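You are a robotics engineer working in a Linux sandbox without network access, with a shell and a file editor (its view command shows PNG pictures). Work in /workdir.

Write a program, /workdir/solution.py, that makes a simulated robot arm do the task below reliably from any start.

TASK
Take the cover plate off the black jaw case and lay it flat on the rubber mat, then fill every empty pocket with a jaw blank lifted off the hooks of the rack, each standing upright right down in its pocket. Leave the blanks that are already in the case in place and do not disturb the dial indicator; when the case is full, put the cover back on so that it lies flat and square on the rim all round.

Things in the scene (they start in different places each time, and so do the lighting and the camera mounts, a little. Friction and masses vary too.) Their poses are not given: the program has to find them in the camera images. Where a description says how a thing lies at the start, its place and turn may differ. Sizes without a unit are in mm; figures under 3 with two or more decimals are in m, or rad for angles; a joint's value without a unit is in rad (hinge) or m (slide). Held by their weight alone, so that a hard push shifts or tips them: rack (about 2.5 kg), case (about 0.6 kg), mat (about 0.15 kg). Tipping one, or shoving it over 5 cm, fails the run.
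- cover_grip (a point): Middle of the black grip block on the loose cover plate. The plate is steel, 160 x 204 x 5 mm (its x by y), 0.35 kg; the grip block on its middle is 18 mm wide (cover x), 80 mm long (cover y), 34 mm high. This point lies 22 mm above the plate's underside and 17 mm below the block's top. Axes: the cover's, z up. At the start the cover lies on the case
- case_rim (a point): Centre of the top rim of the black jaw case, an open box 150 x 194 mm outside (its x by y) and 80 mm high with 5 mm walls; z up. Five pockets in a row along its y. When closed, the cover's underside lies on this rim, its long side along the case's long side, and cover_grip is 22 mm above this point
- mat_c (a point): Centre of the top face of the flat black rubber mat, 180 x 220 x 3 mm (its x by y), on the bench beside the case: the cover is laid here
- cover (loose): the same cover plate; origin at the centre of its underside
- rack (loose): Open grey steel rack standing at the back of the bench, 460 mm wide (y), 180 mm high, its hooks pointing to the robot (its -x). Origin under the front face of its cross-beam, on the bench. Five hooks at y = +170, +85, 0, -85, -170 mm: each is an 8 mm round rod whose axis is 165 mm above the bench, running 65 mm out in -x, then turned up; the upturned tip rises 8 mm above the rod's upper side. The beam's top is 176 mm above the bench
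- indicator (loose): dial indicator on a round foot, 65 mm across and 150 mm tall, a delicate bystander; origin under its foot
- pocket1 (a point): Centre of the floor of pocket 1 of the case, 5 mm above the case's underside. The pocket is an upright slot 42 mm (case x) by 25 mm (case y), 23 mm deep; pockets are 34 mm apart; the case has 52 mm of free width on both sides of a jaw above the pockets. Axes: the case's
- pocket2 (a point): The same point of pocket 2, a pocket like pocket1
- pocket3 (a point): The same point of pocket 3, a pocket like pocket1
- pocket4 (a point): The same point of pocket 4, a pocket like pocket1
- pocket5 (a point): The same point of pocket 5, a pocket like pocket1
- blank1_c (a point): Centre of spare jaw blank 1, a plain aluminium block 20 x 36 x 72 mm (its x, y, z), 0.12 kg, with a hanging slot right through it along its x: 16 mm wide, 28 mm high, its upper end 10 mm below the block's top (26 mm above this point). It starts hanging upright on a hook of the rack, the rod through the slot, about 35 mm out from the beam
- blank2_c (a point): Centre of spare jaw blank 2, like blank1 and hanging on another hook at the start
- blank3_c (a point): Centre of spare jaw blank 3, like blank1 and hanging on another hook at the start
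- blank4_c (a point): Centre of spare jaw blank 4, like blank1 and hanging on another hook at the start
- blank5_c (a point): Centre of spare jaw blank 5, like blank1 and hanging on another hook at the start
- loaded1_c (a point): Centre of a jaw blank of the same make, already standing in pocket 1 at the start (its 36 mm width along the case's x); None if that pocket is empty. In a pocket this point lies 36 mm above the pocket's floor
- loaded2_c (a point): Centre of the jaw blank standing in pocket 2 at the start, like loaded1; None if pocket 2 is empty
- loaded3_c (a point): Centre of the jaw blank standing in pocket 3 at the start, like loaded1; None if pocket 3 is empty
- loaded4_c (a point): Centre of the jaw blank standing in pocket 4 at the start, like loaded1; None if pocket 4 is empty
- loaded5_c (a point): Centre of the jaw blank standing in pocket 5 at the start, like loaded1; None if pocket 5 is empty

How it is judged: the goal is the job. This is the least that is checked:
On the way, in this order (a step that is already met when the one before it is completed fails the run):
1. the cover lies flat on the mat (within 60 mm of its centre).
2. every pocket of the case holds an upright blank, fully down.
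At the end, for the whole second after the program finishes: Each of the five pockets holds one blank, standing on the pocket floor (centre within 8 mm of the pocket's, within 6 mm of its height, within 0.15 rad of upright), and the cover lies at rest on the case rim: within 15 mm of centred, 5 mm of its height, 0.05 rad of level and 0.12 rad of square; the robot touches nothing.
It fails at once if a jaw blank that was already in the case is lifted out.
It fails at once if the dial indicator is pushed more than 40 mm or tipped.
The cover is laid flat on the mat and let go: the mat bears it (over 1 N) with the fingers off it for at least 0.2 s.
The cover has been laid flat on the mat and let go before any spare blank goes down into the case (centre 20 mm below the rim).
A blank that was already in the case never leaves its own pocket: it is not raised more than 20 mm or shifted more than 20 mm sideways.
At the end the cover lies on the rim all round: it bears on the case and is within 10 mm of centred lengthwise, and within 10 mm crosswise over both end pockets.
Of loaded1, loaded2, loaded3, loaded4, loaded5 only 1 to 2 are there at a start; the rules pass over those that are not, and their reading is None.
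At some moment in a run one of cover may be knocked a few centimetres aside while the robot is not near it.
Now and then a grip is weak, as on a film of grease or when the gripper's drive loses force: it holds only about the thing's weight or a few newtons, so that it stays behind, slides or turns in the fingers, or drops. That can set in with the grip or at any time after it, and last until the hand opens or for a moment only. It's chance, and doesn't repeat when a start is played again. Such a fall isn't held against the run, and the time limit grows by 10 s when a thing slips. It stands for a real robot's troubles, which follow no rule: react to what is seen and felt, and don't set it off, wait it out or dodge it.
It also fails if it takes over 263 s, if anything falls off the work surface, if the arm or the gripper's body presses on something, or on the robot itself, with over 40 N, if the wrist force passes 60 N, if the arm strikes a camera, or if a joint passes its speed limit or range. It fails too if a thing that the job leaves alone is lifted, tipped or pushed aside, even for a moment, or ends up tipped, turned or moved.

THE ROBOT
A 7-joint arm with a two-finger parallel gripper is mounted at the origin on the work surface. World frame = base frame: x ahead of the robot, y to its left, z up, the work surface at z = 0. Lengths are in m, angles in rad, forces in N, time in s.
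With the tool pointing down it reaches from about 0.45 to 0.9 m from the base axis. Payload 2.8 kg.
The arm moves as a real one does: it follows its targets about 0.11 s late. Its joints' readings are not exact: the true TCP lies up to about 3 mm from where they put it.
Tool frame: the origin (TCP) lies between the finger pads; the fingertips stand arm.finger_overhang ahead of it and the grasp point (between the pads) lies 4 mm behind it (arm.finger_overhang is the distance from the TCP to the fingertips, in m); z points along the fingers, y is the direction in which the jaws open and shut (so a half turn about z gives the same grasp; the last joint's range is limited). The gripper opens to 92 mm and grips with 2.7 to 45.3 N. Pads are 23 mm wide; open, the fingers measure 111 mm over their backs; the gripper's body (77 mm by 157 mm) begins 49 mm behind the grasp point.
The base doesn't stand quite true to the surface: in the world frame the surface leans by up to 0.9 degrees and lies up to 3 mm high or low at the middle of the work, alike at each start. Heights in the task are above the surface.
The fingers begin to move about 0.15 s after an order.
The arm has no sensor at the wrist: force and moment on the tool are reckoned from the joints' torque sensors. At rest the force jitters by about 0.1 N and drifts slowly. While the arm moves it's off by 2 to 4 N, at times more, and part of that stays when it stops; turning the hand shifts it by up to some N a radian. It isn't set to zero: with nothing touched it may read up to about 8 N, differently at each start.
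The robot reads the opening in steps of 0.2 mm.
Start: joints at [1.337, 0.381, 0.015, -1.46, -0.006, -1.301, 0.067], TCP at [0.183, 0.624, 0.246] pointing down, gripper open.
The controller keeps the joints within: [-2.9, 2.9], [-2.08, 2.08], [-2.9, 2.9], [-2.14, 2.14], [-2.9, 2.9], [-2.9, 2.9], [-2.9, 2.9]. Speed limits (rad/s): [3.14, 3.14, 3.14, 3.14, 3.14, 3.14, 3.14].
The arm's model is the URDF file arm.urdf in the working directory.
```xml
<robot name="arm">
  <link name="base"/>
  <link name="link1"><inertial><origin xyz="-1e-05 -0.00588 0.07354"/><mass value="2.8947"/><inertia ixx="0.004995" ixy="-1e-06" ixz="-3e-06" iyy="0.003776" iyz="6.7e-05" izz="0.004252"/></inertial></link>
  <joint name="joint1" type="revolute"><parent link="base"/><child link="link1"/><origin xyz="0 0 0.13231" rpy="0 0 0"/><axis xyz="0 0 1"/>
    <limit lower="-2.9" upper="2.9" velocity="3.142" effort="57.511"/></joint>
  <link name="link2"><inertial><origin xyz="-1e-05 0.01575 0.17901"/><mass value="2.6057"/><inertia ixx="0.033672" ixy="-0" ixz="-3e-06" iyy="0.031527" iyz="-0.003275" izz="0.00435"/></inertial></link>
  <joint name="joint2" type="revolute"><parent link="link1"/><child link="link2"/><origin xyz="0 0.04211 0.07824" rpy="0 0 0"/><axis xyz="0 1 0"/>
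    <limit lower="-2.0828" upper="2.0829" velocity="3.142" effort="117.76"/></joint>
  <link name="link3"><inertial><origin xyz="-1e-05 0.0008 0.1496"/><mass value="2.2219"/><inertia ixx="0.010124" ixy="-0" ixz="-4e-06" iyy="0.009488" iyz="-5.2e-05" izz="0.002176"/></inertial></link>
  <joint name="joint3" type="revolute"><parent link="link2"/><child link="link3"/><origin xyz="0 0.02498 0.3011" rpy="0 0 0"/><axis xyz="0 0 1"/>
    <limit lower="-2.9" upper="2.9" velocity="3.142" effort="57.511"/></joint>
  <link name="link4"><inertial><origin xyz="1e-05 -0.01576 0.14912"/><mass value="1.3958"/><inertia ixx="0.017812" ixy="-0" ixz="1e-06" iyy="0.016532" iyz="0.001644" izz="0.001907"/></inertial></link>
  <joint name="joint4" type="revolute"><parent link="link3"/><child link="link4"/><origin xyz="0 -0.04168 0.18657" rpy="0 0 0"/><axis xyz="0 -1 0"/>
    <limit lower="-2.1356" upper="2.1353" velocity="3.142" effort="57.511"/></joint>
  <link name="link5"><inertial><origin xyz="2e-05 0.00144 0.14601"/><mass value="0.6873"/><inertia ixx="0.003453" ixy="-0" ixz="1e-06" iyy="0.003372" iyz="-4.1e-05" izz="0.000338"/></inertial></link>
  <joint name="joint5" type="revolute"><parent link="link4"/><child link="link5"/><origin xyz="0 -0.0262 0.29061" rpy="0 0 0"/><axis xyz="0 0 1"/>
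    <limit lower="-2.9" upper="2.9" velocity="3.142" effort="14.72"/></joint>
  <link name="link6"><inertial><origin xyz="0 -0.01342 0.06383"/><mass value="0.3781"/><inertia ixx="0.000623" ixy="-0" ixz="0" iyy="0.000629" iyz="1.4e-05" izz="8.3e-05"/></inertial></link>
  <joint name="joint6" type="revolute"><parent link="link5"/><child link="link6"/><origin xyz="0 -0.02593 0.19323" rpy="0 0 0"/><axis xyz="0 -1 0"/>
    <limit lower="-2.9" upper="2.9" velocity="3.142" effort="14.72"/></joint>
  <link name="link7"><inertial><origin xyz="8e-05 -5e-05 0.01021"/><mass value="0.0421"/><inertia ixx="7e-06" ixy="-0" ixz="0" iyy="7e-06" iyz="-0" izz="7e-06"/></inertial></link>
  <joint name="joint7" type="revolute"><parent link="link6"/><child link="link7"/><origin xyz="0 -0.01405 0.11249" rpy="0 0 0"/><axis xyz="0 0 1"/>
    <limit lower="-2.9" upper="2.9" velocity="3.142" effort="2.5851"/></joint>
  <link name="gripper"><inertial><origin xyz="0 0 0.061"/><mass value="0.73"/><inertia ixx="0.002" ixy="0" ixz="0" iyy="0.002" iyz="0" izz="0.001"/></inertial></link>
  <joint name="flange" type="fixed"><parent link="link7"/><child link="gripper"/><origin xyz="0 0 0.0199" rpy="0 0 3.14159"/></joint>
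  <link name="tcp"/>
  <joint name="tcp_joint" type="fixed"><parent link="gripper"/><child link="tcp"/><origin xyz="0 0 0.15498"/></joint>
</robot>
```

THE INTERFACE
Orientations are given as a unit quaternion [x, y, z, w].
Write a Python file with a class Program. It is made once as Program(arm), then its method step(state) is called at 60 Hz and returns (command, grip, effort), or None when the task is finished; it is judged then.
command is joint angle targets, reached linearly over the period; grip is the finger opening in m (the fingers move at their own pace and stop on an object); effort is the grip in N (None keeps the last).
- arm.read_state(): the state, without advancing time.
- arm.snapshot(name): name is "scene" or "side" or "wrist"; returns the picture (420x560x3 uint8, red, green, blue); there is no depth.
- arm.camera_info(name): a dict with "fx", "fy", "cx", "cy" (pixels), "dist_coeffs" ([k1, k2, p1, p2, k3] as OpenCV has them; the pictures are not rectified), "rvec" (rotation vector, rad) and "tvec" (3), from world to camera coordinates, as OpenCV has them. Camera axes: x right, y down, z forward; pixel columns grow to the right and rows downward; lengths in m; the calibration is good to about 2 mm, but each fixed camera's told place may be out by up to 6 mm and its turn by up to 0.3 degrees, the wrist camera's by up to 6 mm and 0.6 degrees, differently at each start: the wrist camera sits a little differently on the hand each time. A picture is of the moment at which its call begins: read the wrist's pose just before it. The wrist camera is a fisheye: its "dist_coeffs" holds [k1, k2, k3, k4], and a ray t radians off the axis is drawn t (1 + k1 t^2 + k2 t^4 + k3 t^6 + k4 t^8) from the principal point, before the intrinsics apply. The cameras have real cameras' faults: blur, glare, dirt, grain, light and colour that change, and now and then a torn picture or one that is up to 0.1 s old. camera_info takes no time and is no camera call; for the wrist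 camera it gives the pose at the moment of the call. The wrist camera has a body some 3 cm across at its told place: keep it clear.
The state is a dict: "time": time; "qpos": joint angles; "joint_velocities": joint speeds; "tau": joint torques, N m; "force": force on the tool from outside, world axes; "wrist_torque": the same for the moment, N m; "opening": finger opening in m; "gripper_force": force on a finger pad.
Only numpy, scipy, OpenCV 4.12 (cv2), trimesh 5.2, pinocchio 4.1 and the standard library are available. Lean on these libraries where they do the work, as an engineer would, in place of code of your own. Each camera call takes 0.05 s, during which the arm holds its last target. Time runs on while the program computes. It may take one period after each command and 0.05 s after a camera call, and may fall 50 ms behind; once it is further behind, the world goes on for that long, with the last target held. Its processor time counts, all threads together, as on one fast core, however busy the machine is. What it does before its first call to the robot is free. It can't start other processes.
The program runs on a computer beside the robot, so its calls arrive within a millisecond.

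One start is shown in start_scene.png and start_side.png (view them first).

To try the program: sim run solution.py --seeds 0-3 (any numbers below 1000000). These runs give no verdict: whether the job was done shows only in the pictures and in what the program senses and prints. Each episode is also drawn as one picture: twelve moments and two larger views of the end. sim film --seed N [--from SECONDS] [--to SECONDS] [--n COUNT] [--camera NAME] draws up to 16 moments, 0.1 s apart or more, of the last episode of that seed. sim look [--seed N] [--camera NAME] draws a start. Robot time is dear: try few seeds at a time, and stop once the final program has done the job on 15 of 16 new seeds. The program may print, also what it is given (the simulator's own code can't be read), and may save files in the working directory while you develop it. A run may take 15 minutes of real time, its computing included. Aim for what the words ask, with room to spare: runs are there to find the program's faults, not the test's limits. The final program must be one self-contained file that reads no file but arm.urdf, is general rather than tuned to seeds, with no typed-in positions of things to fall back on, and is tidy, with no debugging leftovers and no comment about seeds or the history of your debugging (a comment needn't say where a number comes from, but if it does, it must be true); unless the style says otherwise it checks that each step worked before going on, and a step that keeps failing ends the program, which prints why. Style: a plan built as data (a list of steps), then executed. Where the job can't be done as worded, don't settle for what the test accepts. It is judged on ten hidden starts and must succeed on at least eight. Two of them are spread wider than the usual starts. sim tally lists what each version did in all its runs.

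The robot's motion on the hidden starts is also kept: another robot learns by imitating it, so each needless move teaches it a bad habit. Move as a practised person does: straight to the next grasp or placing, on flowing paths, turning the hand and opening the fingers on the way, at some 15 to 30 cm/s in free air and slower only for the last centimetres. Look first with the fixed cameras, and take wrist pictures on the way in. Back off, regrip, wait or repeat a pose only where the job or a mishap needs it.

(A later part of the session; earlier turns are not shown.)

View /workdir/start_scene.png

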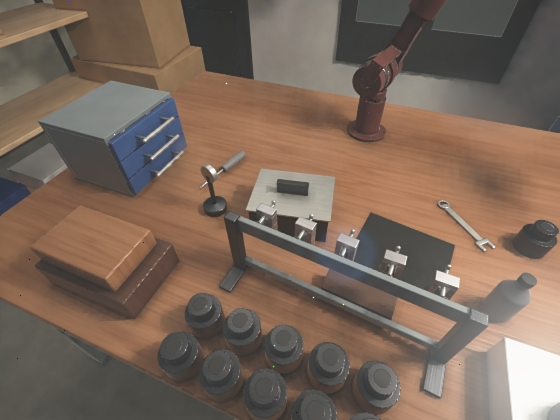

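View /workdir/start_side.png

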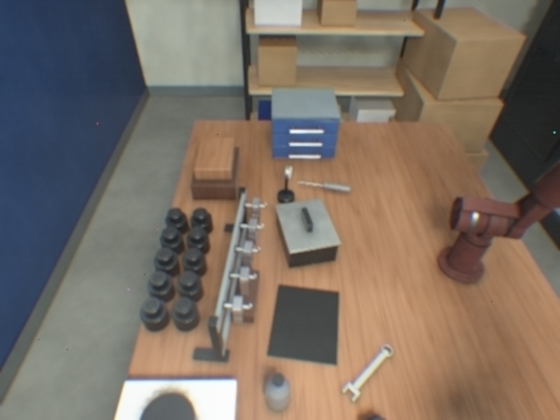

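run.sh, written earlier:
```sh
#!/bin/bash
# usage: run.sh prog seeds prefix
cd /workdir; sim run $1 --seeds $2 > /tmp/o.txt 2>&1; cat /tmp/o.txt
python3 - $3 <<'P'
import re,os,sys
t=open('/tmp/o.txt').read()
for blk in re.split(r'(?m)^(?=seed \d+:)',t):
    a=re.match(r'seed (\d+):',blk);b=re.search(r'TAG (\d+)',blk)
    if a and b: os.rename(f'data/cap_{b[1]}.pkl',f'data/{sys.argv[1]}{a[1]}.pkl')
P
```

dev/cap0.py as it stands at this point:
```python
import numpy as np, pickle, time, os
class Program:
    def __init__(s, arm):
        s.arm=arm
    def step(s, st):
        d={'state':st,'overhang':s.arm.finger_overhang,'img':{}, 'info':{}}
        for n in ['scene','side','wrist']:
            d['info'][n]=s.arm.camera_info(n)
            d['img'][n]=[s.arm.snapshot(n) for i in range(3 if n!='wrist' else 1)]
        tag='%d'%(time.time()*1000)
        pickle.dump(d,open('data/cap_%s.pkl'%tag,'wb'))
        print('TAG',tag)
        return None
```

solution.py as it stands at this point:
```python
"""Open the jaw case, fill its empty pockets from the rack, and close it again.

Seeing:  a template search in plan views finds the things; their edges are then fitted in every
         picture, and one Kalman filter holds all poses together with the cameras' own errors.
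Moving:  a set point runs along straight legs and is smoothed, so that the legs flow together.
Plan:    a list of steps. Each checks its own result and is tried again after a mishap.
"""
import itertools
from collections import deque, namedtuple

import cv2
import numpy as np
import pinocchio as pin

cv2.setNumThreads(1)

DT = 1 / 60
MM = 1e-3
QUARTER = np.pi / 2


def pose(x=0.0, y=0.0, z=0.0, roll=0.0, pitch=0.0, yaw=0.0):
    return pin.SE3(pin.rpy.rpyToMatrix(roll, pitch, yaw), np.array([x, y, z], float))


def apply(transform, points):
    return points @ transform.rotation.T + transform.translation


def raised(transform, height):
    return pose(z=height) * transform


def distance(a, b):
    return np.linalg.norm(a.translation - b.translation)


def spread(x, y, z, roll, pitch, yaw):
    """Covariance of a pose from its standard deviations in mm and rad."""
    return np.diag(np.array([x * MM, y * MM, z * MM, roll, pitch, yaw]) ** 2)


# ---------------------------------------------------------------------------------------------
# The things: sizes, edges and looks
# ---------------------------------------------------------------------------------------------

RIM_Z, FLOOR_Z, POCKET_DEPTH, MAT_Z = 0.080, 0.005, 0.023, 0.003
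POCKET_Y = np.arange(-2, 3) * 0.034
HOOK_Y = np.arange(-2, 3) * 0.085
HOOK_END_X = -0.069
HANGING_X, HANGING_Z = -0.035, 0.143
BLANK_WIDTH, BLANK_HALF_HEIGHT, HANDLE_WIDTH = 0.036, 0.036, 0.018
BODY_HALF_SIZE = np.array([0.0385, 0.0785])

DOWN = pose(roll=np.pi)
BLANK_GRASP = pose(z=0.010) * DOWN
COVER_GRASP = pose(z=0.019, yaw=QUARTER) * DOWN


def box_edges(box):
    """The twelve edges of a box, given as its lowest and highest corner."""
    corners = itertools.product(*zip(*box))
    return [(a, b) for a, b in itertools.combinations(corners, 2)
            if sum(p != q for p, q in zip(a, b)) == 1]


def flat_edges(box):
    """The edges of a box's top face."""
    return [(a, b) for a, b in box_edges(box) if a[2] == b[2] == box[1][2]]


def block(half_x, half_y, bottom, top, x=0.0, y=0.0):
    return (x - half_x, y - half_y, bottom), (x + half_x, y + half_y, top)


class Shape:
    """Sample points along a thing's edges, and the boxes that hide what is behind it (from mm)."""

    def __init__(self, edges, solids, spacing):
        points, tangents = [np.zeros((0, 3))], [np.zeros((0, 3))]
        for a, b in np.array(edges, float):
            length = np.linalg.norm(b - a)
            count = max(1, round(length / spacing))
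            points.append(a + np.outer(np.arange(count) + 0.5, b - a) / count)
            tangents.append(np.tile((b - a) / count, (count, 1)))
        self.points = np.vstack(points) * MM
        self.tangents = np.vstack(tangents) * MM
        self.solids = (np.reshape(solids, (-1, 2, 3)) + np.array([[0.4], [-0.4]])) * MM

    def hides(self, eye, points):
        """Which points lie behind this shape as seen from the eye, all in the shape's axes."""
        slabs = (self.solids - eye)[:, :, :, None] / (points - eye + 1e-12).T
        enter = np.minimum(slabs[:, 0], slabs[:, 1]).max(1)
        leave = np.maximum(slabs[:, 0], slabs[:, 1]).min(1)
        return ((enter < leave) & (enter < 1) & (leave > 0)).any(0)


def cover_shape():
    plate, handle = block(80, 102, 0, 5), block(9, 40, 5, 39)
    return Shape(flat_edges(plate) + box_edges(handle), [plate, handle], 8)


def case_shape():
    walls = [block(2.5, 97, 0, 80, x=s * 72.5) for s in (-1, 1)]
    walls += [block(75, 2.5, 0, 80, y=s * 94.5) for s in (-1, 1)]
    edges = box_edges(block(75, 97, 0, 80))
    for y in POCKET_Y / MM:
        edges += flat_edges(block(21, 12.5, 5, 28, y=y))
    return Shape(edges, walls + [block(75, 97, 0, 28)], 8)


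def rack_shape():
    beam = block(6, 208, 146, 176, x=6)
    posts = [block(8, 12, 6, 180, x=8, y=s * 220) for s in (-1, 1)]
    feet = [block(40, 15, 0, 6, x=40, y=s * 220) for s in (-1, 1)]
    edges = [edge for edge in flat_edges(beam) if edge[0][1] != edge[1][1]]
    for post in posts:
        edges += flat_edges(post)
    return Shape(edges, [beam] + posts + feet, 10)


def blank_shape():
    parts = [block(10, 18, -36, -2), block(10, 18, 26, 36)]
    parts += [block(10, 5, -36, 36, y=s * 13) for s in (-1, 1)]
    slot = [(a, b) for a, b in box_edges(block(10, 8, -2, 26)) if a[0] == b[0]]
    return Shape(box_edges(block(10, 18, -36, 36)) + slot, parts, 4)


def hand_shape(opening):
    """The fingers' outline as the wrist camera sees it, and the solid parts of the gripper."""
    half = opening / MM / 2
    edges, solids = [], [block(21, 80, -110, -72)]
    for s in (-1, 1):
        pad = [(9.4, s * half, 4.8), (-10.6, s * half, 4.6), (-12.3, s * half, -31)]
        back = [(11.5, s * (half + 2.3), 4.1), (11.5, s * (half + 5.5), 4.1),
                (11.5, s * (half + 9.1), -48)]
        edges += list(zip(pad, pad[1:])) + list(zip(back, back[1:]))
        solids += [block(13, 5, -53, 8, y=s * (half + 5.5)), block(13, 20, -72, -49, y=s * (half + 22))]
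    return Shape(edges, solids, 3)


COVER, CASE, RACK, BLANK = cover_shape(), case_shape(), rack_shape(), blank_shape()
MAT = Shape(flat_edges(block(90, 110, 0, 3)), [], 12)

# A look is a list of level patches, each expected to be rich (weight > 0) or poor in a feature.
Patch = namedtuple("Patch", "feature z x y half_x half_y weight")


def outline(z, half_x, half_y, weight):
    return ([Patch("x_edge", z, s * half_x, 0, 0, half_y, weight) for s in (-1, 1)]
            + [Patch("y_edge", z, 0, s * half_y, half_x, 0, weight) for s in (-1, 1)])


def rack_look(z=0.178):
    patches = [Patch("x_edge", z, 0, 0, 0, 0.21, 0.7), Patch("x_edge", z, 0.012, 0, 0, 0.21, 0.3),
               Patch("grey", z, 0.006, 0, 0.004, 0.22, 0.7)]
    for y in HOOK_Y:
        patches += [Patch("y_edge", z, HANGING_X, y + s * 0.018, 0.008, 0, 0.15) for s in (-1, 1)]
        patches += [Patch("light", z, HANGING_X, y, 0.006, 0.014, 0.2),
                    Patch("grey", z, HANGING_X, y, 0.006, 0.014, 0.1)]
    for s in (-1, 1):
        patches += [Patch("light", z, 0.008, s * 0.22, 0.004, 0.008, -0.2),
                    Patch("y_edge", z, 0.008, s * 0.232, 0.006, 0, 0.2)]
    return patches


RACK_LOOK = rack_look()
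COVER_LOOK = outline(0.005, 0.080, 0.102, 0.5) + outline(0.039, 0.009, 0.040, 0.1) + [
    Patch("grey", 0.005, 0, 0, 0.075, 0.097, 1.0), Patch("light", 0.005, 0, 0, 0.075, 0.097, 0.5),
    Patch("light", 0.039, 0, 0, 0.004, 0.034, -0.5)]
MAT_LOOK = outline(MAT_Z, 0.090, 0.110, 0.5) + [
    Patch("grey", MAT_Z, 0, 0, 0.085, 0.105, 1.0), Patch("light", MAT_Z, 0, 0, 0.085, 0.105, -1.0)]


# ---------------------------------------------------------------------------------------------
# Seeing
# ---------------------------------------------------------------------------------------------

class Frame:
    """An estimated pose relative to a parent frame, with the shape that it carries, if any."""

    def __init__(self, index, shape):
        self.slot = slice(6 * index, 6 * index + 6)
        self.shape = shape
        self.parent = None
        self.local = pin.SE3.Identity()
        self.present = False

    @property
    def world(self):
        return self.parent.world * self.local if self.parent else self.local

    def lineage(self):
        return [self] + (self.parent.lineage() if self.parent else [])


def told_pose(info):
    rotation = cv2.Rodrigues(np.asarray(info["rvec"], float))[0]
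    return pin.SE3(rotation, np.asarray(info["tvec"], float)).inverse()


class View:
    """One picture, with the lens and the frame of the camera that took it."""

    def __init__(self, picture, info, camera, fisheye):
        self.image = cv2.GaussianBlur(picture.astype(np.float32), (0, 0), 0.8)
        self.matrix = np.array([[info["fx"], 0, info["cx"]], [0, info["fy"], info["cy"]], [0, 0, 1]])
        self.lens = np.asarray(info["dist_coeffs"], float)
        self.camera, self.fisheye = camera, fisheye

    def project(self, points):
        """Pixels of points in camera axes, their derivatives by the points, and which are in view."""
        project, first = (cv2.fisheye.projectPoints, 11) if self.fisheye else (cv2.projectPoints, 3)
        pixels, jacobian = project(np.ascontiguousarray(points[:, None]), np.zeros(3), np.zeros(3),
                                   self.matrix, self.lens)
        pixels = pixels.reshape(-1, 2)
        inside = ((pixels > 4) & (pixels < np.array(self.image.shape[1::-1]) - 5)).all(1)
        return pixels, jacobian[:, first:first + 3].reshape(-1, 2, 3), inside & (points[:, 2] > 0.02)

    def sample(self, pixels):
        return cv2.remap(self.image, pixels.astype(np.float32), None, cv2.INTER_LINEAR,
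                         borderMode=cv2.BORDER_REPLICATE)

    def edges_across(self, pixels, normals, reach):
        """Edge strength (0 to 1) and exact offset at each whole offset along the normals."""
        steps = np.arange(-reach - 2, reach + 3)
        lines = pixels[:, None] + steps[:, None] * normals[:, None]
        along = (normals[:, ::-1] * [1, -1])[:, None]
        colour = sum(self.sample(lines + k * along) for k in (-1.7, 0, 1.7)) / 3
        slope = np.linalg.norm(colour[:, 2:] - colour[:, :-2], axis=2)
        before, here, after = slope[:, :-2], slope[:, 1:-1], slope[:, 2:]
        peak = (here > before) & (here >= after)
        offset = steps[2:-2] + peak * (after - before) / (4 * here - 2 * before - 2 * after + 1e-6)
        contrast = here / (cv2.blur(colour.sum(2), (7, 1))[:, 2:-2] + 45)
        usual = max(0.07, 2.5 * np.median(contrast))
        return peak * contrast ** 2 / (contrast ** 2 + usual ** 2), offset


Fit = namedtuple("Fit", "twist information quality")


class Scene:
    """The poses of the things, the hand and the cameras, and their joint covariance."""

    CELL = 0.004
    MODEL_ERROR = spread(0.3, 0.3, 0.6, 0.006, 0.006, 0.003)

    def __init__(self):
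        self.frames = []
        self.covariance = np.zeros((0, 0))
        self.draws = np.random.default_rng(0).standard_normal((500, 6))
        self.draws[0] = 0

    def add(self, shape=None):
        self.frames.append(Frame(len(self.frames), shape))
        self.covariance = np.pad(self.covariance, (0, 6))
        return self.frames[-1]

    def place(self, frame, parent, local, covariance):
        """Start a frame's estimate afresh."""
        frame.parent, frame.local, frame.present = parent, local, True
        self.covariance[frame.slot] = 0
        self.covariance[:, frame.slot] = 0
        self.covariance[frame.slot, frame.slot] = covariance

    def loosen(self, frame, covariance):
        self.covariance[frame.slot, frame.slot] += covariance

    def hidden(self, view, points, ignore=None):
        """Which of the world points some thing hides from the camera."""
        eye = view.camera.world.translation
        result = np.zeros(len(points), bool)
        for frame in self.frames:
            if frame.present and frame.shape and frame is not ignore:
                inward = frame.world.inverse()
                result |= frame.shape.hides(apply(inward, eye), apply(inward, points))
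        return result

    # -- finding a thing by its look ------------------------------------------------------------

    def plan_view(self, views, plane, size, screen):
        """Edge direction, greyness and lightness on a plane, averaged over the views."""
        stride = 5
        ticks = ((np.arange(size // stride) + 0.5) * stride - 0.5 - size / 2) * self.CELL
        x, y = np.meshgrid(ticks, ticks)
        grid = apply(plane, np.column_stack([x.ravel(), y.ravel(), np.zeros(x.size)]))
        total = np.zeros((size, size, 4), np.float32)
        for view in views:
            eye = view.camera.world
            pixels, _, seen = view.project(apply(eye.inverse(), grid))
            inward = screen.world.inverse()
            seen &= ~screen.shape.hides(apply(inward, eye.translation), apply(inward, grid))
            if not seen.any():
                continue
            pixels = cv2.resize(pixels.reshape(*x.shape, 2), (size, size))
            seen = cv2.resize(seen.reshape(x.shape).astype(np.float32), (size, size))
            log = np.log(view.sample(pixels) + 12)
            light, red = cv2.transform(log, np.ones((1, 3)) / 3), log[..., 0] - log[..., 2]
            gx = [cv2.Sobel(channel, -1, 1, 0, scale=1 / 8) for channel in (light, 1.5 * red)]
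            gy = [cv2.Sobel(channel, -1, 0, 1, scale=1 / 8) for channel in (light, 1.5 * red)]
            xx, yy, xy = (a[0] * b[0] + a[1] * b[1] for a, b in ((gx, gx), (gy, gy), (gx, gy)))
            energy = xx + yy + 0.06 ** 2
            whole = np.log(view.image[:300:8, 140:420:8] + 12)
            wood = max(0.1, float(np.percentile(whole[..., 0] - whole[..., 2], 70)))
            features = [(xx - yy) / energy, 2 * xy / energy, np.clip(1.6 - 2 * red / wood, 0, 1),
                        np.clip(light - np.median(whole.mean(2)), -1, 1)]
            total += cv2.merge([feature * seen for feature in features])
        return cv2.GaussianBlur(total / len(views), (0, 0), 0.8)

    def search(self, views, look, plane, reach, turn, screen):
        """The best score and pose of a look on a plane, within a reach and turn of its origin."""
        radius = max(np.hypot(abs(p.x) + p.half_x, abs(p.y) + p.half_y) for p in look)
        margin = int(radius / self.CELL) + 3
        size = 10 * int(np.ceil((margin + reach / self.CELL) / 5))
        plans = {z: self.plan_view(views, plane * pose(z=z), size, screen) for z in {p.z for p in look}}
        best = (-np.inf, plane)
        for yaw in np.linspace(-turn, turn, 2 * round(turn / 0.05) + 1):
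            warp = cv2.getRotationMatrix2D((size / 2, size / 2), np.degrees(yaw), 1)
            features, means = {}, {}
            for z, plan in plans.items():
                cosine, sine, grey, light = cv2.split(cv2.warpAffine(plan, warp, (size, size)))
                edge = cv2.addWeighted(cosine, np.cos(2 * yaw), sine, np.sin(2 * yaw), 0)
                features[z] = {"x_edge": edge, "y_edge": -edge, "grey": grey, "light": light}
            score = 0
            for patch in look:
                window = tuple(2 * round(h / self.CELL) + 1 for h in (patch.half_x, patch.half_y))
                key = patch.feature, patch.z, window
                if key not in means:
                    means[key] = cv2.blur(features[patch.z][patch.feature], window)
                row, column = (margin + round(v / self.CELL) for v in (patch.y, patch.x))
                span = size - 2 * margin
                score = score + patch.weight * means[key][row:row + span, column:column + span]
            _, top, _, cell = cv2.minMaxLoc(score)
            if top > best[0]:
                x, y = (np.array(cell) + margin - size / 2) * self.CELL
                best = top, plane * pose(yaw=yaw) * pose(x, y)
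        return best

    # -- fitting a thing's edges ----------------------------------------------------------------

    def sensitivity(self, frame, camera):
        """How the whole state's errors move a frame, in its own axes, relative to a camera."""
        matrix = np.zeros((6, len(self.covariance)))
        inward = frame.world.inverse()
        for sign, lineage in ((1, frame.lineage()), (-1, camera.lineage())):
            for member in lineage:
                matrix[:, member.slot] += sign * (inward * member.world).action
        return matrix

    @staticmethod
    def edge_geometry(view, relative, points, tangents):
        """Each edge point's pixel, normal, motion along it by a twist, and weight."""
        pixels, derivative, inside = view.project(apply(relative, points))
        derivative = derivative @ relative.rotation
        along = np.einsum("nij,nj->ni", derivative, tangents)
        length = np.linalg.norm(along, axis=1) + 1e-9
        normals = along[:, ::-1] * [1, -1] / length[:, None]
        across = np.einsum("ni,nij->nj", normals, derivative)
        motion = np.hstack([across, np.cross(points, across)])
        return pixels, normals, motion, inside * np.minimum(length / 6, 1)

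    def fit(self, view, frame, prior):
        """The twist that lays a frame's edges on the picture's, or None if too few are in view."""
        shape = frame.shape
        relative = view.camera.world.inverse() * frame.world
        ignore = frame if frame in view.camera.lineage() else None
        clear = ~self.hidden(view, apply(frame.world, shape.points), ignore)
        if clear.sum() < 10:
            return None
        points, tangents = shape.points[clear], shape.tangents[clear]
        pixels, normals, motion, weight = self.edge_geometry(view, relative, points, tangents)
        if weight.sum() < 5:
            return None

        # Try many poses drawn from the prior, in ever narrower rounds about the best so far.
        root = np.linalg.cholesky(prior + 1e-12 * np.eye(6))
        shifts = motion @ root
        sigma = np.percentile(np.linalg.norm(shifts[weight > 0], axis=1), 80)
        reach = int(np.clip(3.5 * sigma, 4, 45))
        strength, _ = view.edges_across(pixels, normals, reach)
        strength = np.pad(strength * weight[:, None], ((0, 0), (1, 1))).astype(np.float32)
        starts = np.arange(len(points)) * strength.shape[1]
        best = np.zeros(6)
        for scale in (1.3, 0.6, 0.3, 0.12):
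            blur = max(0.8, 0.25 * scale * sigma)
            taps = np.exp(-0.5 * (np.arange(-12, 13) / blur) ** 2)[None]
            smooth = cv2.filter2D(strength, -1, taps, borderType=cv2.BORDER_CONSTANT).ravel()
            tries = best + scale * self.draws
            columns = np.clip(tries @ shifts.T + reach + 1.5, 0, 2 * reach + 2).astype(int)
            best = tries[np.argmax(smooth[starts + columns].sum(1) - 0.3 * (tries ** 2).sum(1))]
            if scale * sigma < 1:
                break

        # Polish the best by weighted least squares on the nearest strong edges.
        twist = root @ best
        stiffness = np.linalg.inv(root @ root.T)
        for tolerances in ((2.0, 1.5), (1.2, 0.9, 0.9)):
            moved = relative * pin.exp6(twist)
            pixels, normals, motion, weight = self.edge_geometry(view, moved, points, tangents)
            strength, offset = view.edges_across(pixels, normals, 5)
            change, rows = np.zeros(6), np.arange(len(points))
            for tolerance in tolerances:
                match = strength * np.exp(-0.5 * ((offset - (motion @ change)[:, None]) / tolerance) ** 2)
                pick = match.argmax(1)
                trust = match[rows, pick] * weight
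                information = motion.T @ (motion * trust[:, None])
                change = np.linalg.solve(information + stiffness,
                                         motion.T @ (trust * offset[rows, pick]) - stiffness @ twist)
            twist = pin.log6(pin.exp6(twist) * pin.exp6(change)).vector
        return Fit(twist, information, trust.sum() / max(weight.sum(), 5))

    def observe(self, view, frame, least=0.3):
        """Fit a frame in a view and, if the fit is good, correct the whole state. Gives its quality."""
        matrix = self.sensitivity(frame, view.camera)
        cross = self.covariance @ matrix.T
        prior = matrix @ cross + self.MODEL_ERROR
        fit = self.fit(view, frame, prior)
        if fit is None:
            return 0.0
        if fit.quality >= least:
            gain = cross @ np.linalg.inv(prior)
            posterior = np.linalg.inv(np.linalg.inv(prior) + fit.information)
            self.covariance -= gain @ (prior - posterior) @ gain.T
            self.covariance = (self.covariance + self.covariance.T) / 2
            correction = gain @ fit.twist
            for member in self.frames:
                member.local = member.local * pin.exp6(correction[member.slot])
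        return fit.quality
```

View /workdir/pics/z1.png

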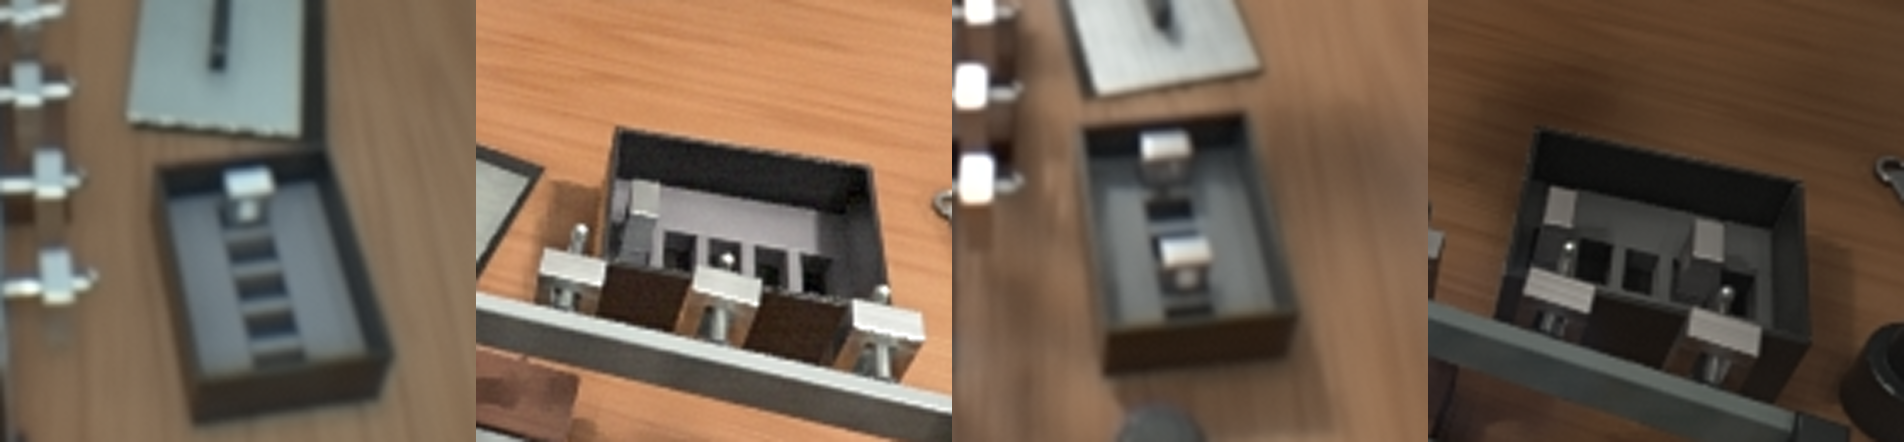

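```bash
cd /workdir; python3 - <<'E'
s=open('solution.py').read()
s=s.replace('''    return Shape(box_edges(block(10, 18, -36, 36)) + slot, parts, 4)''','''    spots = []
    for x in (-10, 10):
        ring = [(x, 6.5 * np.cos(a), 6.5 * np.sin(a) - 19) for a in np.linspace(0, 2 * np.pi, 13)]
        spots += list(zip(ring, ring[1:]))
    return Shape(box_edges(block(10, 18, -36, 36)) + slot + spots, parts, 4)''')
s=s.replace('''    beam = block(6, 208, 146, 176, x=6)''','''    beam = block(5.5, 208, 146, 176, x=5.5)
    rods = [block(34, 4.5, 161, 169, x=-34, y=y) for y in HOOK_Y / MM]''').replace("[beam] + posts + feet, 10)","[beam] + posts + rods, 10)").replace('''    feet = [block(40, 15, 0, 6, x=40, y=s * 220) for s in (-1, 1)]\n''','')
s=s.replace("pad = [(9.4, s * half, 4.8), (-10.6, s * half, 4.6), (-12.3, s * half, -31)]","pad = [(9.4, s * half, 4.8), (-10.4, s * half, 4.6), (-12.0, s * half, -31)]").replace("(half + 5.5), 4.1),","(half + 5.8), 4.1),").replace("(half + 9.1), -48)","(half + 9.5), -48)")
s=s.replace("return Fit(twist, information, trust.sum() / max(weight.sum(), 5))","return Fit(twist, information, float(trust.sum() / max(weight.sum(), 5)))")
s+='''

# ---------------------------------------------------------------------------------------------
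# Moving
# ---------------------------------------------------------------------------------------------

class Mishap(Exception):
    """A step did not work; the message says why."""


class Robot:
    """The arm and its gripper. Motions are generators that yield once per control period."""

    SMOOTHING = 25
    TURN_RATE, SWIVEL_RATE = 1.9, 0.7
    JOINT_RANGE = np.array([2.9, 2.08, 2.9, 2.14, 2.9, 2.9, 2.9])
    JOINT_STEP = 2.7 * DT
    EFFORT = 40.0
    BUMP_FORCE = 22.0

    def __init__(self, arm):
        self.model = pin.buildModelFromUrdf("arm.urdf")
        self.data = self.model.createData()
        self.tcp = self.model.getFrameId("tcp")
        self.window = np.hanning(self.SMOOTHING + 2)[1:-1]
        self.window /= self.window.sum()
        self.forces = deque(maxlen=30)
        self.sense(arm.read_state())
        self.joints = np.array(self.state["qpos"])
        self.swivel = self.joints[2]
        self.opening = self.state["opening"]
        self.held_width = None
        self.halt()

    def sense(self, state):
        self.state = state
        self.forces.append(np.array(state["force"]))

    def forward(self, joints):
        pin.framesForwardKinematics(self.model, self.data, np.asarray(joints))
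        return self.data.oMf[self.tcp].copy()

    def jacobian(self, joints):
        return pin.computeFrameJacobian(self.model, self.data, np.asarray(joints), self.tcp, pin.LOCAL)

    def inverse(self, goal, swivel, joints, rounds):
        """Joints for a tool pose, with joint 3 (the elbow's swivel) at the given angle."""
        for _ in range(rounds):
            error = np.append(pin.log6(self.forward(joints).actInv(goal)).vector, swivel - joints[2])
            matrix = np.vstack([self.jacobian(joints), np.eye(7)[2]])
            change = np.linalg.solve(matrix.T @ matrix + 1e-5 * np.eye(7), matrix.T @ error)
            joints = joints + change / max(1, np.abs(change).max() / 0.4)
        return joints

    def make_room(self, goals):
        """Swing the elbow out just as far as these tool poses need to stay inside the joints' range."""
        solutions, best = [self.joints] * len(goals), -np.inf
        for swivel in np.arange(self.swivel, -1.35, -0.15):
            rounds = 14 if best == -np.inf else 3
            solutions = [self.inverse(goal, swivel, q, rounds) for goal, q in zip(goals, solutions)]
            margin = (self.JOINT_RANGE - np.abs(solutions)).min()
            if margin > best:
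                best, self.swivel = margin, swivel
            if best > 0.04:
                break

    @property
    def tool(self):
        return self.forward(self.state["qpos"])

    @property
    def aim(self):
        """The tool pose of the set point, which runs ahead of the tool."""
        return pose(*self.point[:6]) * DOWN

    @property
    def grip_is_weak(self):
        return self.state["gripper_force"] < 0.6 * self.EFFORT

    @staticmethod
    def coordinates(goal):
        return np.r_[goal.translation, pin.rpy.matrixToRpy((goal * DOWN).rotation)]

    def halt(self):
        """Stop where the tool is now."""
        self.point = np.append(self.coordinates(self.tool), self.state["qpos"][2])
        self.trail = deque([self.point.copy()] * self.SMOOTHING, self.SMOOTHING)

    def command(self):
        self.point[6] += np.clip(self.swivel - self.point[6], -self.SWIVEL_RATE * DT, self.SWIVEL_RATE * DT)
        self.trail.append(self.point.copy())
        smooth = self.window @ np.array(self.trail)
        change = self.inverse(pose(*smooth[:6]) * DOWN, smooth[6], self.joints, 2) - self.joints
        change /= max(1, np.abs(change).max() / self.JOINT_STEP)
        self.joints = np.clip(self.joints + change, 0.015 - self.JOINT_RANGE, self.JOINT_RANGE - 0.015)
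        return self.joints, self.opening, self.EFFORT

    def tick(self):
        yield
        if self.held_width and self.state["opening"] < self.held_width - 0.005:
            self.held_width = None
            raise Mishap("the thing slipped out of the fingers")
        if np.linalg.norm(self.forces[-1] - self.forces[0]) > self.BUMP_FORCE:
            raise Mishap("the hand bumped into something")

    def wait(self, seconds):
        for _ in range(round(seconds / DT)):
            yield from self.tick()

    def travel(self, goal, speed):
        """Run the set point straight to a tool pose."""
        start, end = self.point[:6].copy(), self.coordinates(goal)
        seconds = max(np.linalg.norm(end[:3] - start[:3]) / speed,
                      np.linalg.norm(end[3:] - start[3:]) / self.TURN_RATE)
        for share in np.linspace(0, 1, int(seconds / DT) + 2)[1:]:
            self.point[:6] = start + share * (end - start)
            yield from self.tick()

    def shift(self, offset):
        """Move the set point aside at once; the smoothing blends the correction in."""
        self.point[:3] += offset

    def press(self, legs, force):
        """Follow (pose, speed) legs downwards until the tool is pushed back. Tells if it was."""
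        free = np.mean(self.forces, axis=0)[2]
        motions = [self.travel(*leg) for leg in legs] + [self.wait(0.45)]
        for _ in itertools.chain(*motions):
            if np.mean([self.forces[-1][2], self.forces[-2][2]]) - free > force:
                self.halt()
                return True
            yield
        return False

    def close(self, width):
        """Close the fingers on a thing of this width."""
        self.opening = 0.0
        for _ in range(round(1.0 / DT)):
            yield from self.tick()
            if not self.grip_is_weak and self.state["opening"] < width + 0.002:
                break
        if abs(self.state["opening"] - width) > 0.003:
            raise Mishap(f"the fingers closed to {self.state['opening'] / MM:.0f} mm, not {width / MM:.0f}")
        self.held_width = width

    def open(self, opening):
        """Open the fingers, and wait until they are clear of what they held."""
        clear = min(opening - 0.002, self.state["opening"] + 0.006)
        self.held_width, self.opening = None, opening
        for _ in range(round(1.0 / DT)):
            if self.state["opening"] > clear:
                break
            yield


# ---------------------------------------------------------------------------------------------
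# The job
# ---------------------------------------------------------------------------------------------

FAST, BRISK, SLOW, TOUCH = 0.28, 0.17, 0.05, 0.02
CLEAR_OF_HOOKS_Z = 0.140
ATTEMPTS = 5

ON_BENCH = spread(5, 5, 0.3, 0.002, 0.002, 0.03)
DRIFT = spread(1, 1, 0.5, 0.002, 0.002, 0.005)
ON_HOOK = spread(5, 1.5, 0.5, 0.02, 0.01, 0.05)
IN_POCKET = spread(1.5, 1.2, 0.3, 0.01, 0.01, 0.04)

Step = namedtuple("Step", "purpose action arguments", defaults=[()])


class Program:
    def __init__(self, arm):
        self.arm = arm
        self.scene = scene = Scene()
        self.bench, self.hand = scene.add(), scene.add()
        self.cameras = {name: scene.add() for name in ("scene", "side", "wrist")}
        self.cover, self.case = scene.add(COVER), scene.add(CASE)
        self.rack, self.mat = scene.add(RACK), scene.add(MAT)
        self.spares = [scene.add(BLANK) for _ in HOOK_Y]
        self.pockets = [scene.add(BLANK) for _ in POCKET_Y]
        self.held = None
        self.robot = Robot(arm)
        self.job = self.execute([
            Step("find the things", self.survey),
            Step("lay the cover on the mat", self.move_cover, (self.mat,)),
            Step("see which pockets are empty", self.plan_filling),
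            Step("put the cover back on the case", self.move_cover, (self.case,)),
        ])

    def step(self, state):
        self.robot.sense(state)
        if next(self.job, "finished") == "finished":
            return None
        return self.robot.command()

    def execute(self, plan):
        """Run the steps in turn. A step may give further steps, which come next."""
        while plan:
            step = plan.pop(0)
            for attempt in range(ATTEMPTS):
                try:
                    if attempt:
                        yield from self.recover()
                    plan[:0] = (yield from step.action(*step.arguments, retry=attempt > 0)) or []
                    break
                except Mishap as mishap:
                    print(f"{self.robot.state['time']:.1f} s, trying to {step.purpose}: {mishap}")
                    self.robot.halt()
            else:
                print(f"Giving up: could not {step.purpose} in {ATTEMPTS} attempts.")
                return
        print("Done: the case is full and closed.")

    def recover(self):
        """Let go of all but a firmly held blank, and rise clear."""
        robot = self.robot
        robot.forces.clear()
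        robot.sense(robot.state)
        if self.held and not robot.held_width:
            self.held.present, self.held = False, None
        if self.held is self.cover:
            yield from self.set_down(raised(robot.aim, -0.13))
            self.cover.present, self.held = False, None
        if not self.held:
            yield from robot.open(max(robot.state["opening"] + 0.014, 0.05))
        height = CLEAR_OF_HOOKS_Z if self.held else 0.21
        yield from robot.travel(raised(robot.aim, max(0, height - robot.point[2])), BRISK)
        yield from robot.wait(0.4)

    # -- looking --------------------------------------------------------------------------------

    def look(self, name="wrist"):
        """Take a picture. The hand's pose in it is the less sure the faster it moves."""
        state, info = self.arm.read_state(), self.arm.camera_info(name)
        picture = self.arm.snapshot(name)
        tool, camera = self.robot.forward(state["qpos"]), self.cameras[name]
        smear = 0.04 * self.robot.jacobian(state["qpos"]) @ state["joint_velocities"]
        self.scene.place(self.hand, None, tool,
                         spread(0.3, 0.3, 0.3, 0.001, 0.001, 0.001) + np.outer(smear, smear))
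        self.hand.shape = hand_shape(state["opening"])
        if not camera.present and name == "wrist":
            self.scene.place(camera, self.hand, tool.actInv(told_pose(info)), spread(3, 3, 3, *[0.005] * 3))
        elif not camera.present:
            self.scene.place(camera, None, told_pose(info), spread(3, 3, 3, *[0.003] * 3))
        elif name != "wrist":
            self.scene.loosen(camera, spread(1.5, 1.5, 1.5, *[0.001] * 3))
        return View(picture, info, camera, name == "wrist")

    def refresh(self, view, frame, least=0.3):
        """Update a thing's pose, trusting the new picture more than the old ones."""
        self.scene.loosen(frame, DRIFT)
        return self.scene.observe(view, frame, least)

    def survey(self, retry):
        """Find the cover, the mat and the rack with the fixed cameras, and the wrist camera's mount."""
        scene = self.scene
        scene.place(self.bench, None, pose(x=0.55), spread(0, 0, 3, 0.01, 0.01, 0))
        views = [self.look("scene"), self.look("side")]
        things = {"cover": (self.cover, COVER_LOOK, RIM_Z), "mat": (self.mat, MAT_LOOK, 0),
                  "rack": (self.rack, RACK_LOOK, 0)}
        for name, (frame, look, height) in things.items():
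            score, found = scene.search(views, look, self.bench.world * pose(z=height), 0.33, 0.7, self.hand)
            if score < 1.6:
                raise Mishap(f"the {name} is not to be seen")
            scene.place(frame, self.bench, self.bench.world.actInv(found), ON_BENCH)
        for spare, y in zip(self.spares, HOOK_Y):
            scene.place(spare, self.rack, pose(HANGING_X, y, HANGING_Z), ON_HOOK)
        for view in views:
            for frame in (self.cover, self.mat, self.rack):
                scene.observe(view, frame)
        for spare in self.spares:
            scene.observe(views[0], spare)
            scene.loosen(spare, spread(2, 1.5, 0, 0.01, 0, 0.03))
        scene.loosen(self.bench, spread(0, 0, 2, 0.005, 0.005, 0))
        scene.loosen(self.rack, ON_BENCH)
        scene.place(self.case, self.bench, self.cover.local * pose(z=-RIM_Z), ON_BENCH)
        if scene.observe(self.look(), self.hand) < 0.3:
            raise Mishap("the fingers are not to be seen in the wrist picture")
        goals = [self.cover_spot(self.mat) * COVER_GRASP]
        goals += [self.pocket_spot(pocket) * BLANK_GRASP for pocket in (0, 4)]
        self.robot.make_room(goals)
        yield

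    # -- holding --------------------------------------------------------------------------------

    def grip(self, frame, width):
        """Close on a thing; the fingers centre it and square it up. Gives the picture taken then."""
        yield from self.robot.wait(0.2)
        yield from self.robot.close(width)
        grasp = COVER_GRASP if frame is self.cover else BLANK_GRASP
        error = self.robot.tool.actInv(frame.world * grasp)
        x, _, z = error.translation
        local = pose(x, 0, z, pitch=pin.rpy.matrixToRpy(error.rotation)[1]) * grasp.inverse()
        self.held = frame
        self.scene.place(frame, self.hand, local, self.in_hand(spread(1.5, 0.3, 1, 0.004, 0.01, 0.006)))
        view = self.look()
        self.scene.observe(view, frame)
        return view

    def in_hand(self, covariance):
        """A covariance about the grasp, in tool axes, as one of the held thing's own pose."""
        action = (COVER_GRASP if self.held is self.cover else BLANK_GRASP).action
        return action @ covariance @ action.T

    def check_hold(self, view):
        """See how the held thing sits in the fingers. Gives how far it has slipped."""
        scene, frame = self.scene, self.held
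        before = frame.local.copy()
        firm = self.in_hand(spread(0.5, 0.3, 0.5, 0.004, 0.005, 0.004))
        loose = self.in_hand(spread(3, 0.3, 9, 0.004, 0.1, 0.004))
        fits = [scene.fit(view, frame, prior) for prior in (firm, loose)]
        if all(fits) and fits[1].quality > max(0.3, fits[0].quality + 0.08):
            scene.place(frame, self.hand, before * pin.exp6(fits[1].twist), 4 * firm)
        scene.observe(view, frame)
        change = pin.log6(before.actInv(frame.local))
        return np.linalg.norm(change.linear) + 0.05 * np.linalg.norm(change.angular)

    def tool_for(self, spot):
        """The tool pose that brings the held thing to a pose."""
        return spot * self.held.local.inverse()

    def let_go(self, opening, parent, covariance):
        frame, self.held = self.held, None
        left_at = self.robot.tool * frame.local
        yield from self.robot.open(opening)
        self.scene.place(frame, parent, parent.world.actInv(left_at), covariance)

    # -- the cover ------------------------------------------------------------------------------

    def cover_spot(self, support):
        """Where the cover is to lie: square on the case, or on the mat's side away from the rack."""
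        return support.world * (pose(z=RIM_Z) if support is self.case else pose(x=-0.004, z=MAT_Z))

    def find_cover(self, views, planes, reach, turn):
        """Search for the cover on some planes, and fit it where it is found best."""
        scene = self.scene
        score, found = max((scene.search(views, COVER_LOOK, plane, reach, turn, self.hand)
                            for plane in planes), key=lambda result: result[0])
        if score < 1.5:
            return False
        scene.place(self.cover, self.bench, self.bench.world.actInv(found),
                    spread(4, 4, 2, 0.01, 0.01, 0.03))
        return max([scene.observe(view, self.cover) for view in views]) > 0.35

    def track_cover(self, view):
        """Update the cover from a wrist picture, searching around if it is not where it was."""
        self.scene.loosen(self.cover, spread(4, 4, 0.5, 0.002, 0.002, 0.02))
        if self.scene.observe(view, self.cover, 0.6) < 0.6:
            if not self.find_cover([view], [self.cover.world], 0.09, 0.6):
                raise Mishap("the cover is not where it was")

    def take_cover(self):
        robot = self.robot
        robot.opening = 0.055
        for _ in range(3):
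            grasp = self.cover.world * COVER_GRASP
            robot.make_room([grasp])
            above = grasp * pose(z=-0.075)
            level = max(above.translation[2], CLEAR_OF_HOOKS_Z)
            if robot.point[2] < level and distance(robot.aim, above) > 0.1:
                yield from robot.travel(raised(robot.aim, level - robot.point[2]), FAST)
            yield from robot.travel(raised(above, level - above.translation[2]), FAST)
            yield from robot.travel(grasp * pose(z=-0.04), BRISK)
            view = self.look()
            self.track_cover(view)
            self.scene.observe(view, self.hand)
            if distance(grasp, self.cover.world * COVER_GRASP) < 0.012:
                break
        grasp = self.cover.world * COVER_GRASP
        yield from robot.travel(grasp * pose(z=-0.012), BRISK)
        yield from robot.travel(grasp, 2 * SLOW)
        yield from self.grip(self.cover, HANDLE_WIDTH)

    def set_down(self, goal):
        """Lower the held cover until it is borne."""
        legs = [(raised(goal, 0.004), SLOW), (raised(goal, -0.004), TOUCH)]
        yield from self.robot.press(legs, 6.5)

    def move_cover(self, support, retry):
        """Take the cover from wherever it lies, and lay it on the mat or the case."""
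        robot, scene = self.robot, self.scene
        if retry:
            views = [self.look(name) for name in self.cameras]
            middle = self.bench.world * pose(x=-0.08)
            if not self.find_cover(views, [middle * pose(z=MAT_Z), middle * pose(z=RIM_Z)], 0.33, 0.8):
                raise Mishap("the cover is not to be seen")
        yield from self.take_cover()

        grasp = robot.aim
        carry_z = self.cover_spot(self.case).translation[2] + 0.035
        lift = max(0.03, carry_z - self.cover.world.translation[2])
        rising = itertools.chain(robot.travel(raised(grasp, lift), BRISK), self.carry_to(support, carry_z))
        yield from itertools.islice(rising, round(0.37 / DT))
        if self.check_hold(self.look()) > 0.004 or robot.grip_is_weak:
            raise Mishap("the cover did not come along")
        yield from rising

        yield from robot.travel(raised(self.tool_for(self.cover_spot(support)), 0.015), BRISK)
        self.check_hold(self.look())
        yield from self.set_down(self.tool_for(self.cover_spot(support)))
        yield from self.let_go(0.055, self.bench, spread(1.5, 1.5, 2, 0.02, 0.02, 0.01))
        self.track_cover(self.look())
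        error = self.cover_spot(support).actInv(self.cover.world)
        roll, pitch, yaw = np.abs(pin.rpy.matrixToRpy(error.rotation))
        off_centre, off_square = (0.005, 0.04) if support is self.case else (0.015, 0.15)
        if (np.abs(error.translation[:2]).max() > off_centre or yaw > off_square
                or abs(error.translation[2]) > 0.004 or max(roll, pitch) > 0.035):
            raise Mishap("the cover does not lie flat and square")
        if support is self.case:
            yield from robot.travel(raised(robot.aim, 0.06), BRISK)
            yield from robot.wait(0.5)

    def carry_to(self, support, height):
        spot = self.cover_spot(support)
        yield from self.robot.travel(self.tool_for(raised(spot, height - spot.translation[2])), FAST)

    # -- the blanks -----------------------------------------------------------------------------

    @staticmethod
    def seat(pocket):
        """The pose, in the case, of a blank that stands in a pocket."""
        return pose(y=POCKET_Y[pocket], z=FLOOR_Z + BLANK_HALF_HEIGHT, yaw=QUARTER)

    def pocket_spot(self, pocket):
        return self.case.world * self.seat(pocket)

    def lightness(self, view, centre, half_x, half_y):
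        """The log brightness of a level patch in the case, or None if it is hidden."""
        corners = np.array(list(itertools.product((-half_x, 0, half_x), (-half_y, half_y), [0])))
        points = apply(self.case.world, centre + corners)
        pixels, _, inside = view.project(apply(view.camera.world.inverse(), points))
        clear = inside & ~self.scene.hidden(view, points)
        if clear.sum() < 4:
            return None
        return float(np.log(np.median(view.sample(pixels[clear][None]).mean(2)) + 10))

    def plan_filling(self, retry):
        """See which pockets hold a blank, and give a step for each that does not."""
        scene = self.scene
        views = [self.look("side"), self.look("scene")]
        scene.loosen(self.case, ON_BENCH)
        for view in views:
            scene.observe(view, self.case)
        scene.loosen(self.case, spread(2.5, 2.5, 0, 0, 0, 0.01))
        full = []
        for pocket, y in enumerate(POCKET_Y):
            top = self.lightness(views[0], np.array([0, y, 0.0775]), 0.011, 0.004)
            nest = [self.lightness(views[0], np.array([x, y - 0.03, 0.0285]), 0.005, 0.01) for x in (-0.04, 0.04)]
            nest = [value for value in nest if value is not None]
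            full.append(top is not None and bool(nest) and top > max(nest))
        for pocket in np.flatnonzero(full):
            scene.place(self.pockets[pocket], self.case, self.seat(pocket), IN_POCKET)
        yield
        return [Step(f"fill pocket {pocket + 1}", self.fill_pocket, (pocket,))
                for pocket, frame in enumerate(self.pockets) if not frame.present]

    def fill_pocket(self, pocket, retry):
        if not self.held:
            yield from self.take_blank(pocket)
        yield from self.stand_blank(pocket)

    def take_blank(self, pocket):
        """Lift the spare blank nearest to a pocket off its hook."""
        robot, scene = self.robot, self.scene
        hanging = [spare for spare in self.spares if spare.present and spare.parent is self.rack]
        if not hanging:
            raise Mishap("no spare blank is left on the rack")
        spare = min(hanging, key=lambda frame: distance(frame.world, self.pocket_spot(pocket)))

        if robot.point[2] < CLEAR_OF_HOOKS_Z:
            yield from robot.travel(raised(robot.aim, CLEAR_OF_HOOKS_Z - robot.point[2]), FAST)
        robot.opening = 0.062
        yield from robot.travel(spare.world * BLANK_GRASP * pose(x=-0.05, z=-0.042), FAST)
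        yield from robot.travel(spare.world * BLANK_GRASP * pose(x=-0.012, z=-0.012), 0.13)
        yield from itertools.islice(robot.travel(spare.world * BLANK_GRASP, SLOW), 6)
        view = self.look()
        self.refresh(view, self.rack)
        if self.refresh(view, spare) < 0.3:
            raise Mishap("the blank is not to be seen on its hook")
        yield from robot.travel(spare.world * BLANK_GRASP, SLOW)
        hung = spare.local.copy()
        view = yield from self.grip(spare, BLANK_WIDTH)

        # Lift the slot clear of the upturned tip, and make sure of it before drawing the blank off.
        grasp = robot.aim
        outwards = -self.rack.world.rotation[:, 0]
        lifted = raised(grasp, 0.015)
        yield from robot.travel(lifted, 0.07)
        yield from robot.travel(pose(*0.010 * outwards) * lifted, 0.035)
        if self.check_hold(self.look()) > 0.003 or robot.grip_is_weak:
            yield from robot.travel(grasp, SLOW)
            yield from robot.wait(0.3)
            yield from self.let_go(0.062, self.rack, ON_HOOK)
            spare.local = hung
            raise Mishap("the blank did not come along")
        yield from robot.travel(pose(*(hung.translation[0] - HOOK_END_X + 0.029) * outwards) * lifted, BRISK)

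    def stand_blank(self, pocket):
        """Carry the held blank to a pocket and stand it on the floor."""
        robot = self.robot

        def over(height):
            return raised(self.tool_for(self.pocket_spot(pocket)), height)

        yield from robot.travel(over(0.108), FAST)
        yield from robot.travel(over(POCKET_DEPTH + 0.014), BRISK)
        before = over(0)
        view = self.look()
        self.check_hold(view)
        if self.refresh(view, self.case) < 0.3:
            raise Mishap("the case is not to be seen")
        robot.shift(over(0).translation - before.translation)
        yield from robot.press([(over(0.003), SLOW), (over(-0.003), TOUCH)], 5.5)

        view = self.look()
        self.check_hold(view)
        self.refresh(view, self.case)
        error = self.pocket_spot(pocket).actInv(self.held.world).translation
        if error[2] > 0.004 or np.abs(error[:2]).max() > 0.006:
            raise Mishap(f"the blank stopped {error[2] / MM:.0f} mm above the pocket's floor")
        spare = self.held
        yield from self.let_go(0.05, self.case, IN_POCKET)
        spare.present = False
        self.scene.place(self.pockets[pocket], self.case, self.seat(pocket), IN_POCKET)
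'''
open('solution.py','w').write(s)
E
cat > dev/tail.py <<'E'


import pickle as _pk, time as _tm, traceback as _tb
_P=Program
def _v6(T): return np.round(np.r_[T.translation*1e3,np.degrees(pin.rpy.matrixToRpy(T.rotation))],1)
class Program(_P):
    def __init__(s,arm):
        s.L=[];s.pics=[];s.fits=[];s.notes=[]
        super().__init__(arm)
        sc=s.scene;s.names={id(f):n for n,f in dict(bench=s.bench,hand=s.hand,cover=s.cover,case=s.case,rack=s.rack,mat=s.mat,**s.cameras).items()}
        for i in range(5): s.names[id(s.spares[i])]='spare%d'%i;s.names[id(s.pockets[i])]='pocket%d'%i
        fit=sc.fit;search=sc.search
        def f2(view,frame,prior):
            snap=[(s.names[id(f)],s.names[id(f.parent)] if f.parent else None,f.local.homogeneous,f.present) for f in sc.frames]
            r=fit(view,frame,prior)
            s.fits.append(dict(pic=view.index,name=s.names[id(frame)],prior=prior,snap=snap,res=None if r is None else tuple(r)));return r
        def s2(*a,**k):
            r=search(*a,**k);s.notes.append((s.robot.state['time'],'search',r[0],_v6(r[1])));return r
        sc.fit=f2;sc.search=s2
    def look(s,name='wrist'):
        import sys
        a=s.arm;rec={}
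        class W:
            def read_state(_): rec['st']=a.read_state();return rec['st']
            def camera_info(_,n): rec['info']=a.camera_info(n);return rec['info']
            def snapshot(_,n): rec['img']=a.snapshot(n);return rec['img']
        s.arm=W();v=super().look(name);s.arm=a
        v.index=len(s.pics);rec['cam']=name;rec['name']=sys._getframe(1).f_code.co_name;s.pics.append(rec);return v
    def step(s,st):
        try: r=super().step(st)
        except Exception: print(_tb.format_exc());r=None
        if r is None:
            tag='%d'%(_tm.time()*1e6);_pk.dump(dict(log=s.L,pics=s.pics,fits=s.fits,notes=s.notes),open('data/cap_%s.pkl'%tag,'wb'));print('TAG',tag);return None
        R=s.robot;s.L.append(dict(st=st,p=R.window@np.array(R.trail),q=r[0],grip=r[1],T=R.tool.homogeneous,held=R.held_width))
        return r
E
cat > dev/go.sh <<'E'
#!/bin/bash
cd /workdir; cat solution.py dev/tail.py > dev/logged.py; dev/run.sh dev/logged.py $1 r | grep -v -e TAG -e 'printed:' -e drawn
E
chmod +x dev/go.sh; time dev/go.sh 0-3
```

```text
seed 0: ran (33.97 s, 0.13 s of it while the program computed)
  peaks (forces smoothed over 0.04 s; joint_speed as a share of its limit): {'wrist_N': 11.59, 'joint_speed': 0.75}
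    Done: the case is full and closed.
seed 1: ran (15.58 s, 0.1 s of it while the program computed)
  peaks (forces smoothed over 0.04 s; joint_speed as a share of its limit): {'wrist_N': 30.94, 'joint_speed': 0.69}
    12.8 s, trying to fill pocket 1: the blank stopped 71 mm above the pocket's floor
    13.0 s, trying to fill pocket 1: the hand bumped into something
    14.2 s, trying to fill pocket 1: the blank stopped 71 mm above the pocket's floor
    14.2 s, trying to fill pocket 1: the hand bumped into something
    14.3 s, trying to fill pocket 1: the hand bumped into something
    Giving up: could not fill pocket 1 in 5 attempts.
seed 2: ran (40.52 s, 0.15 s of it while the program computed)
  peaks (forces smoothed over 0.04 s; joint_speed as a share of its limit): {'wrist_N': 19.89, 'joint_speed': 0.62}
    13.1 s, trying to fill pocket 2: the hand bumped into something
    Done: the case is full and closed.
seed 3: ran (18.82 s, 0.12 s of it while the program computed)
  peaks (forces smoothed over 0.04 s; joint_speed as a share of its limit): {'wrist_N': 27.35, 'joint_speed': 0.71}
    11.6 s, trying to fill pocket 1: the blank did not come along
    16.1 s, trying to fill pocket 1: the hand bumped into something
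    16.2 s, trying to fill pocket 1: the hand bumped into something
    17.4 s, trying to fill pocket 1: the hand bumped into something
    17.5 s, trying to fill pocket 1: the hand bumped into something
    Giving up: could not fill pocket 1 in 5 attempts.
4 run

real	2m12.257s
user	0m0.128s
sys	0m0.092s
```

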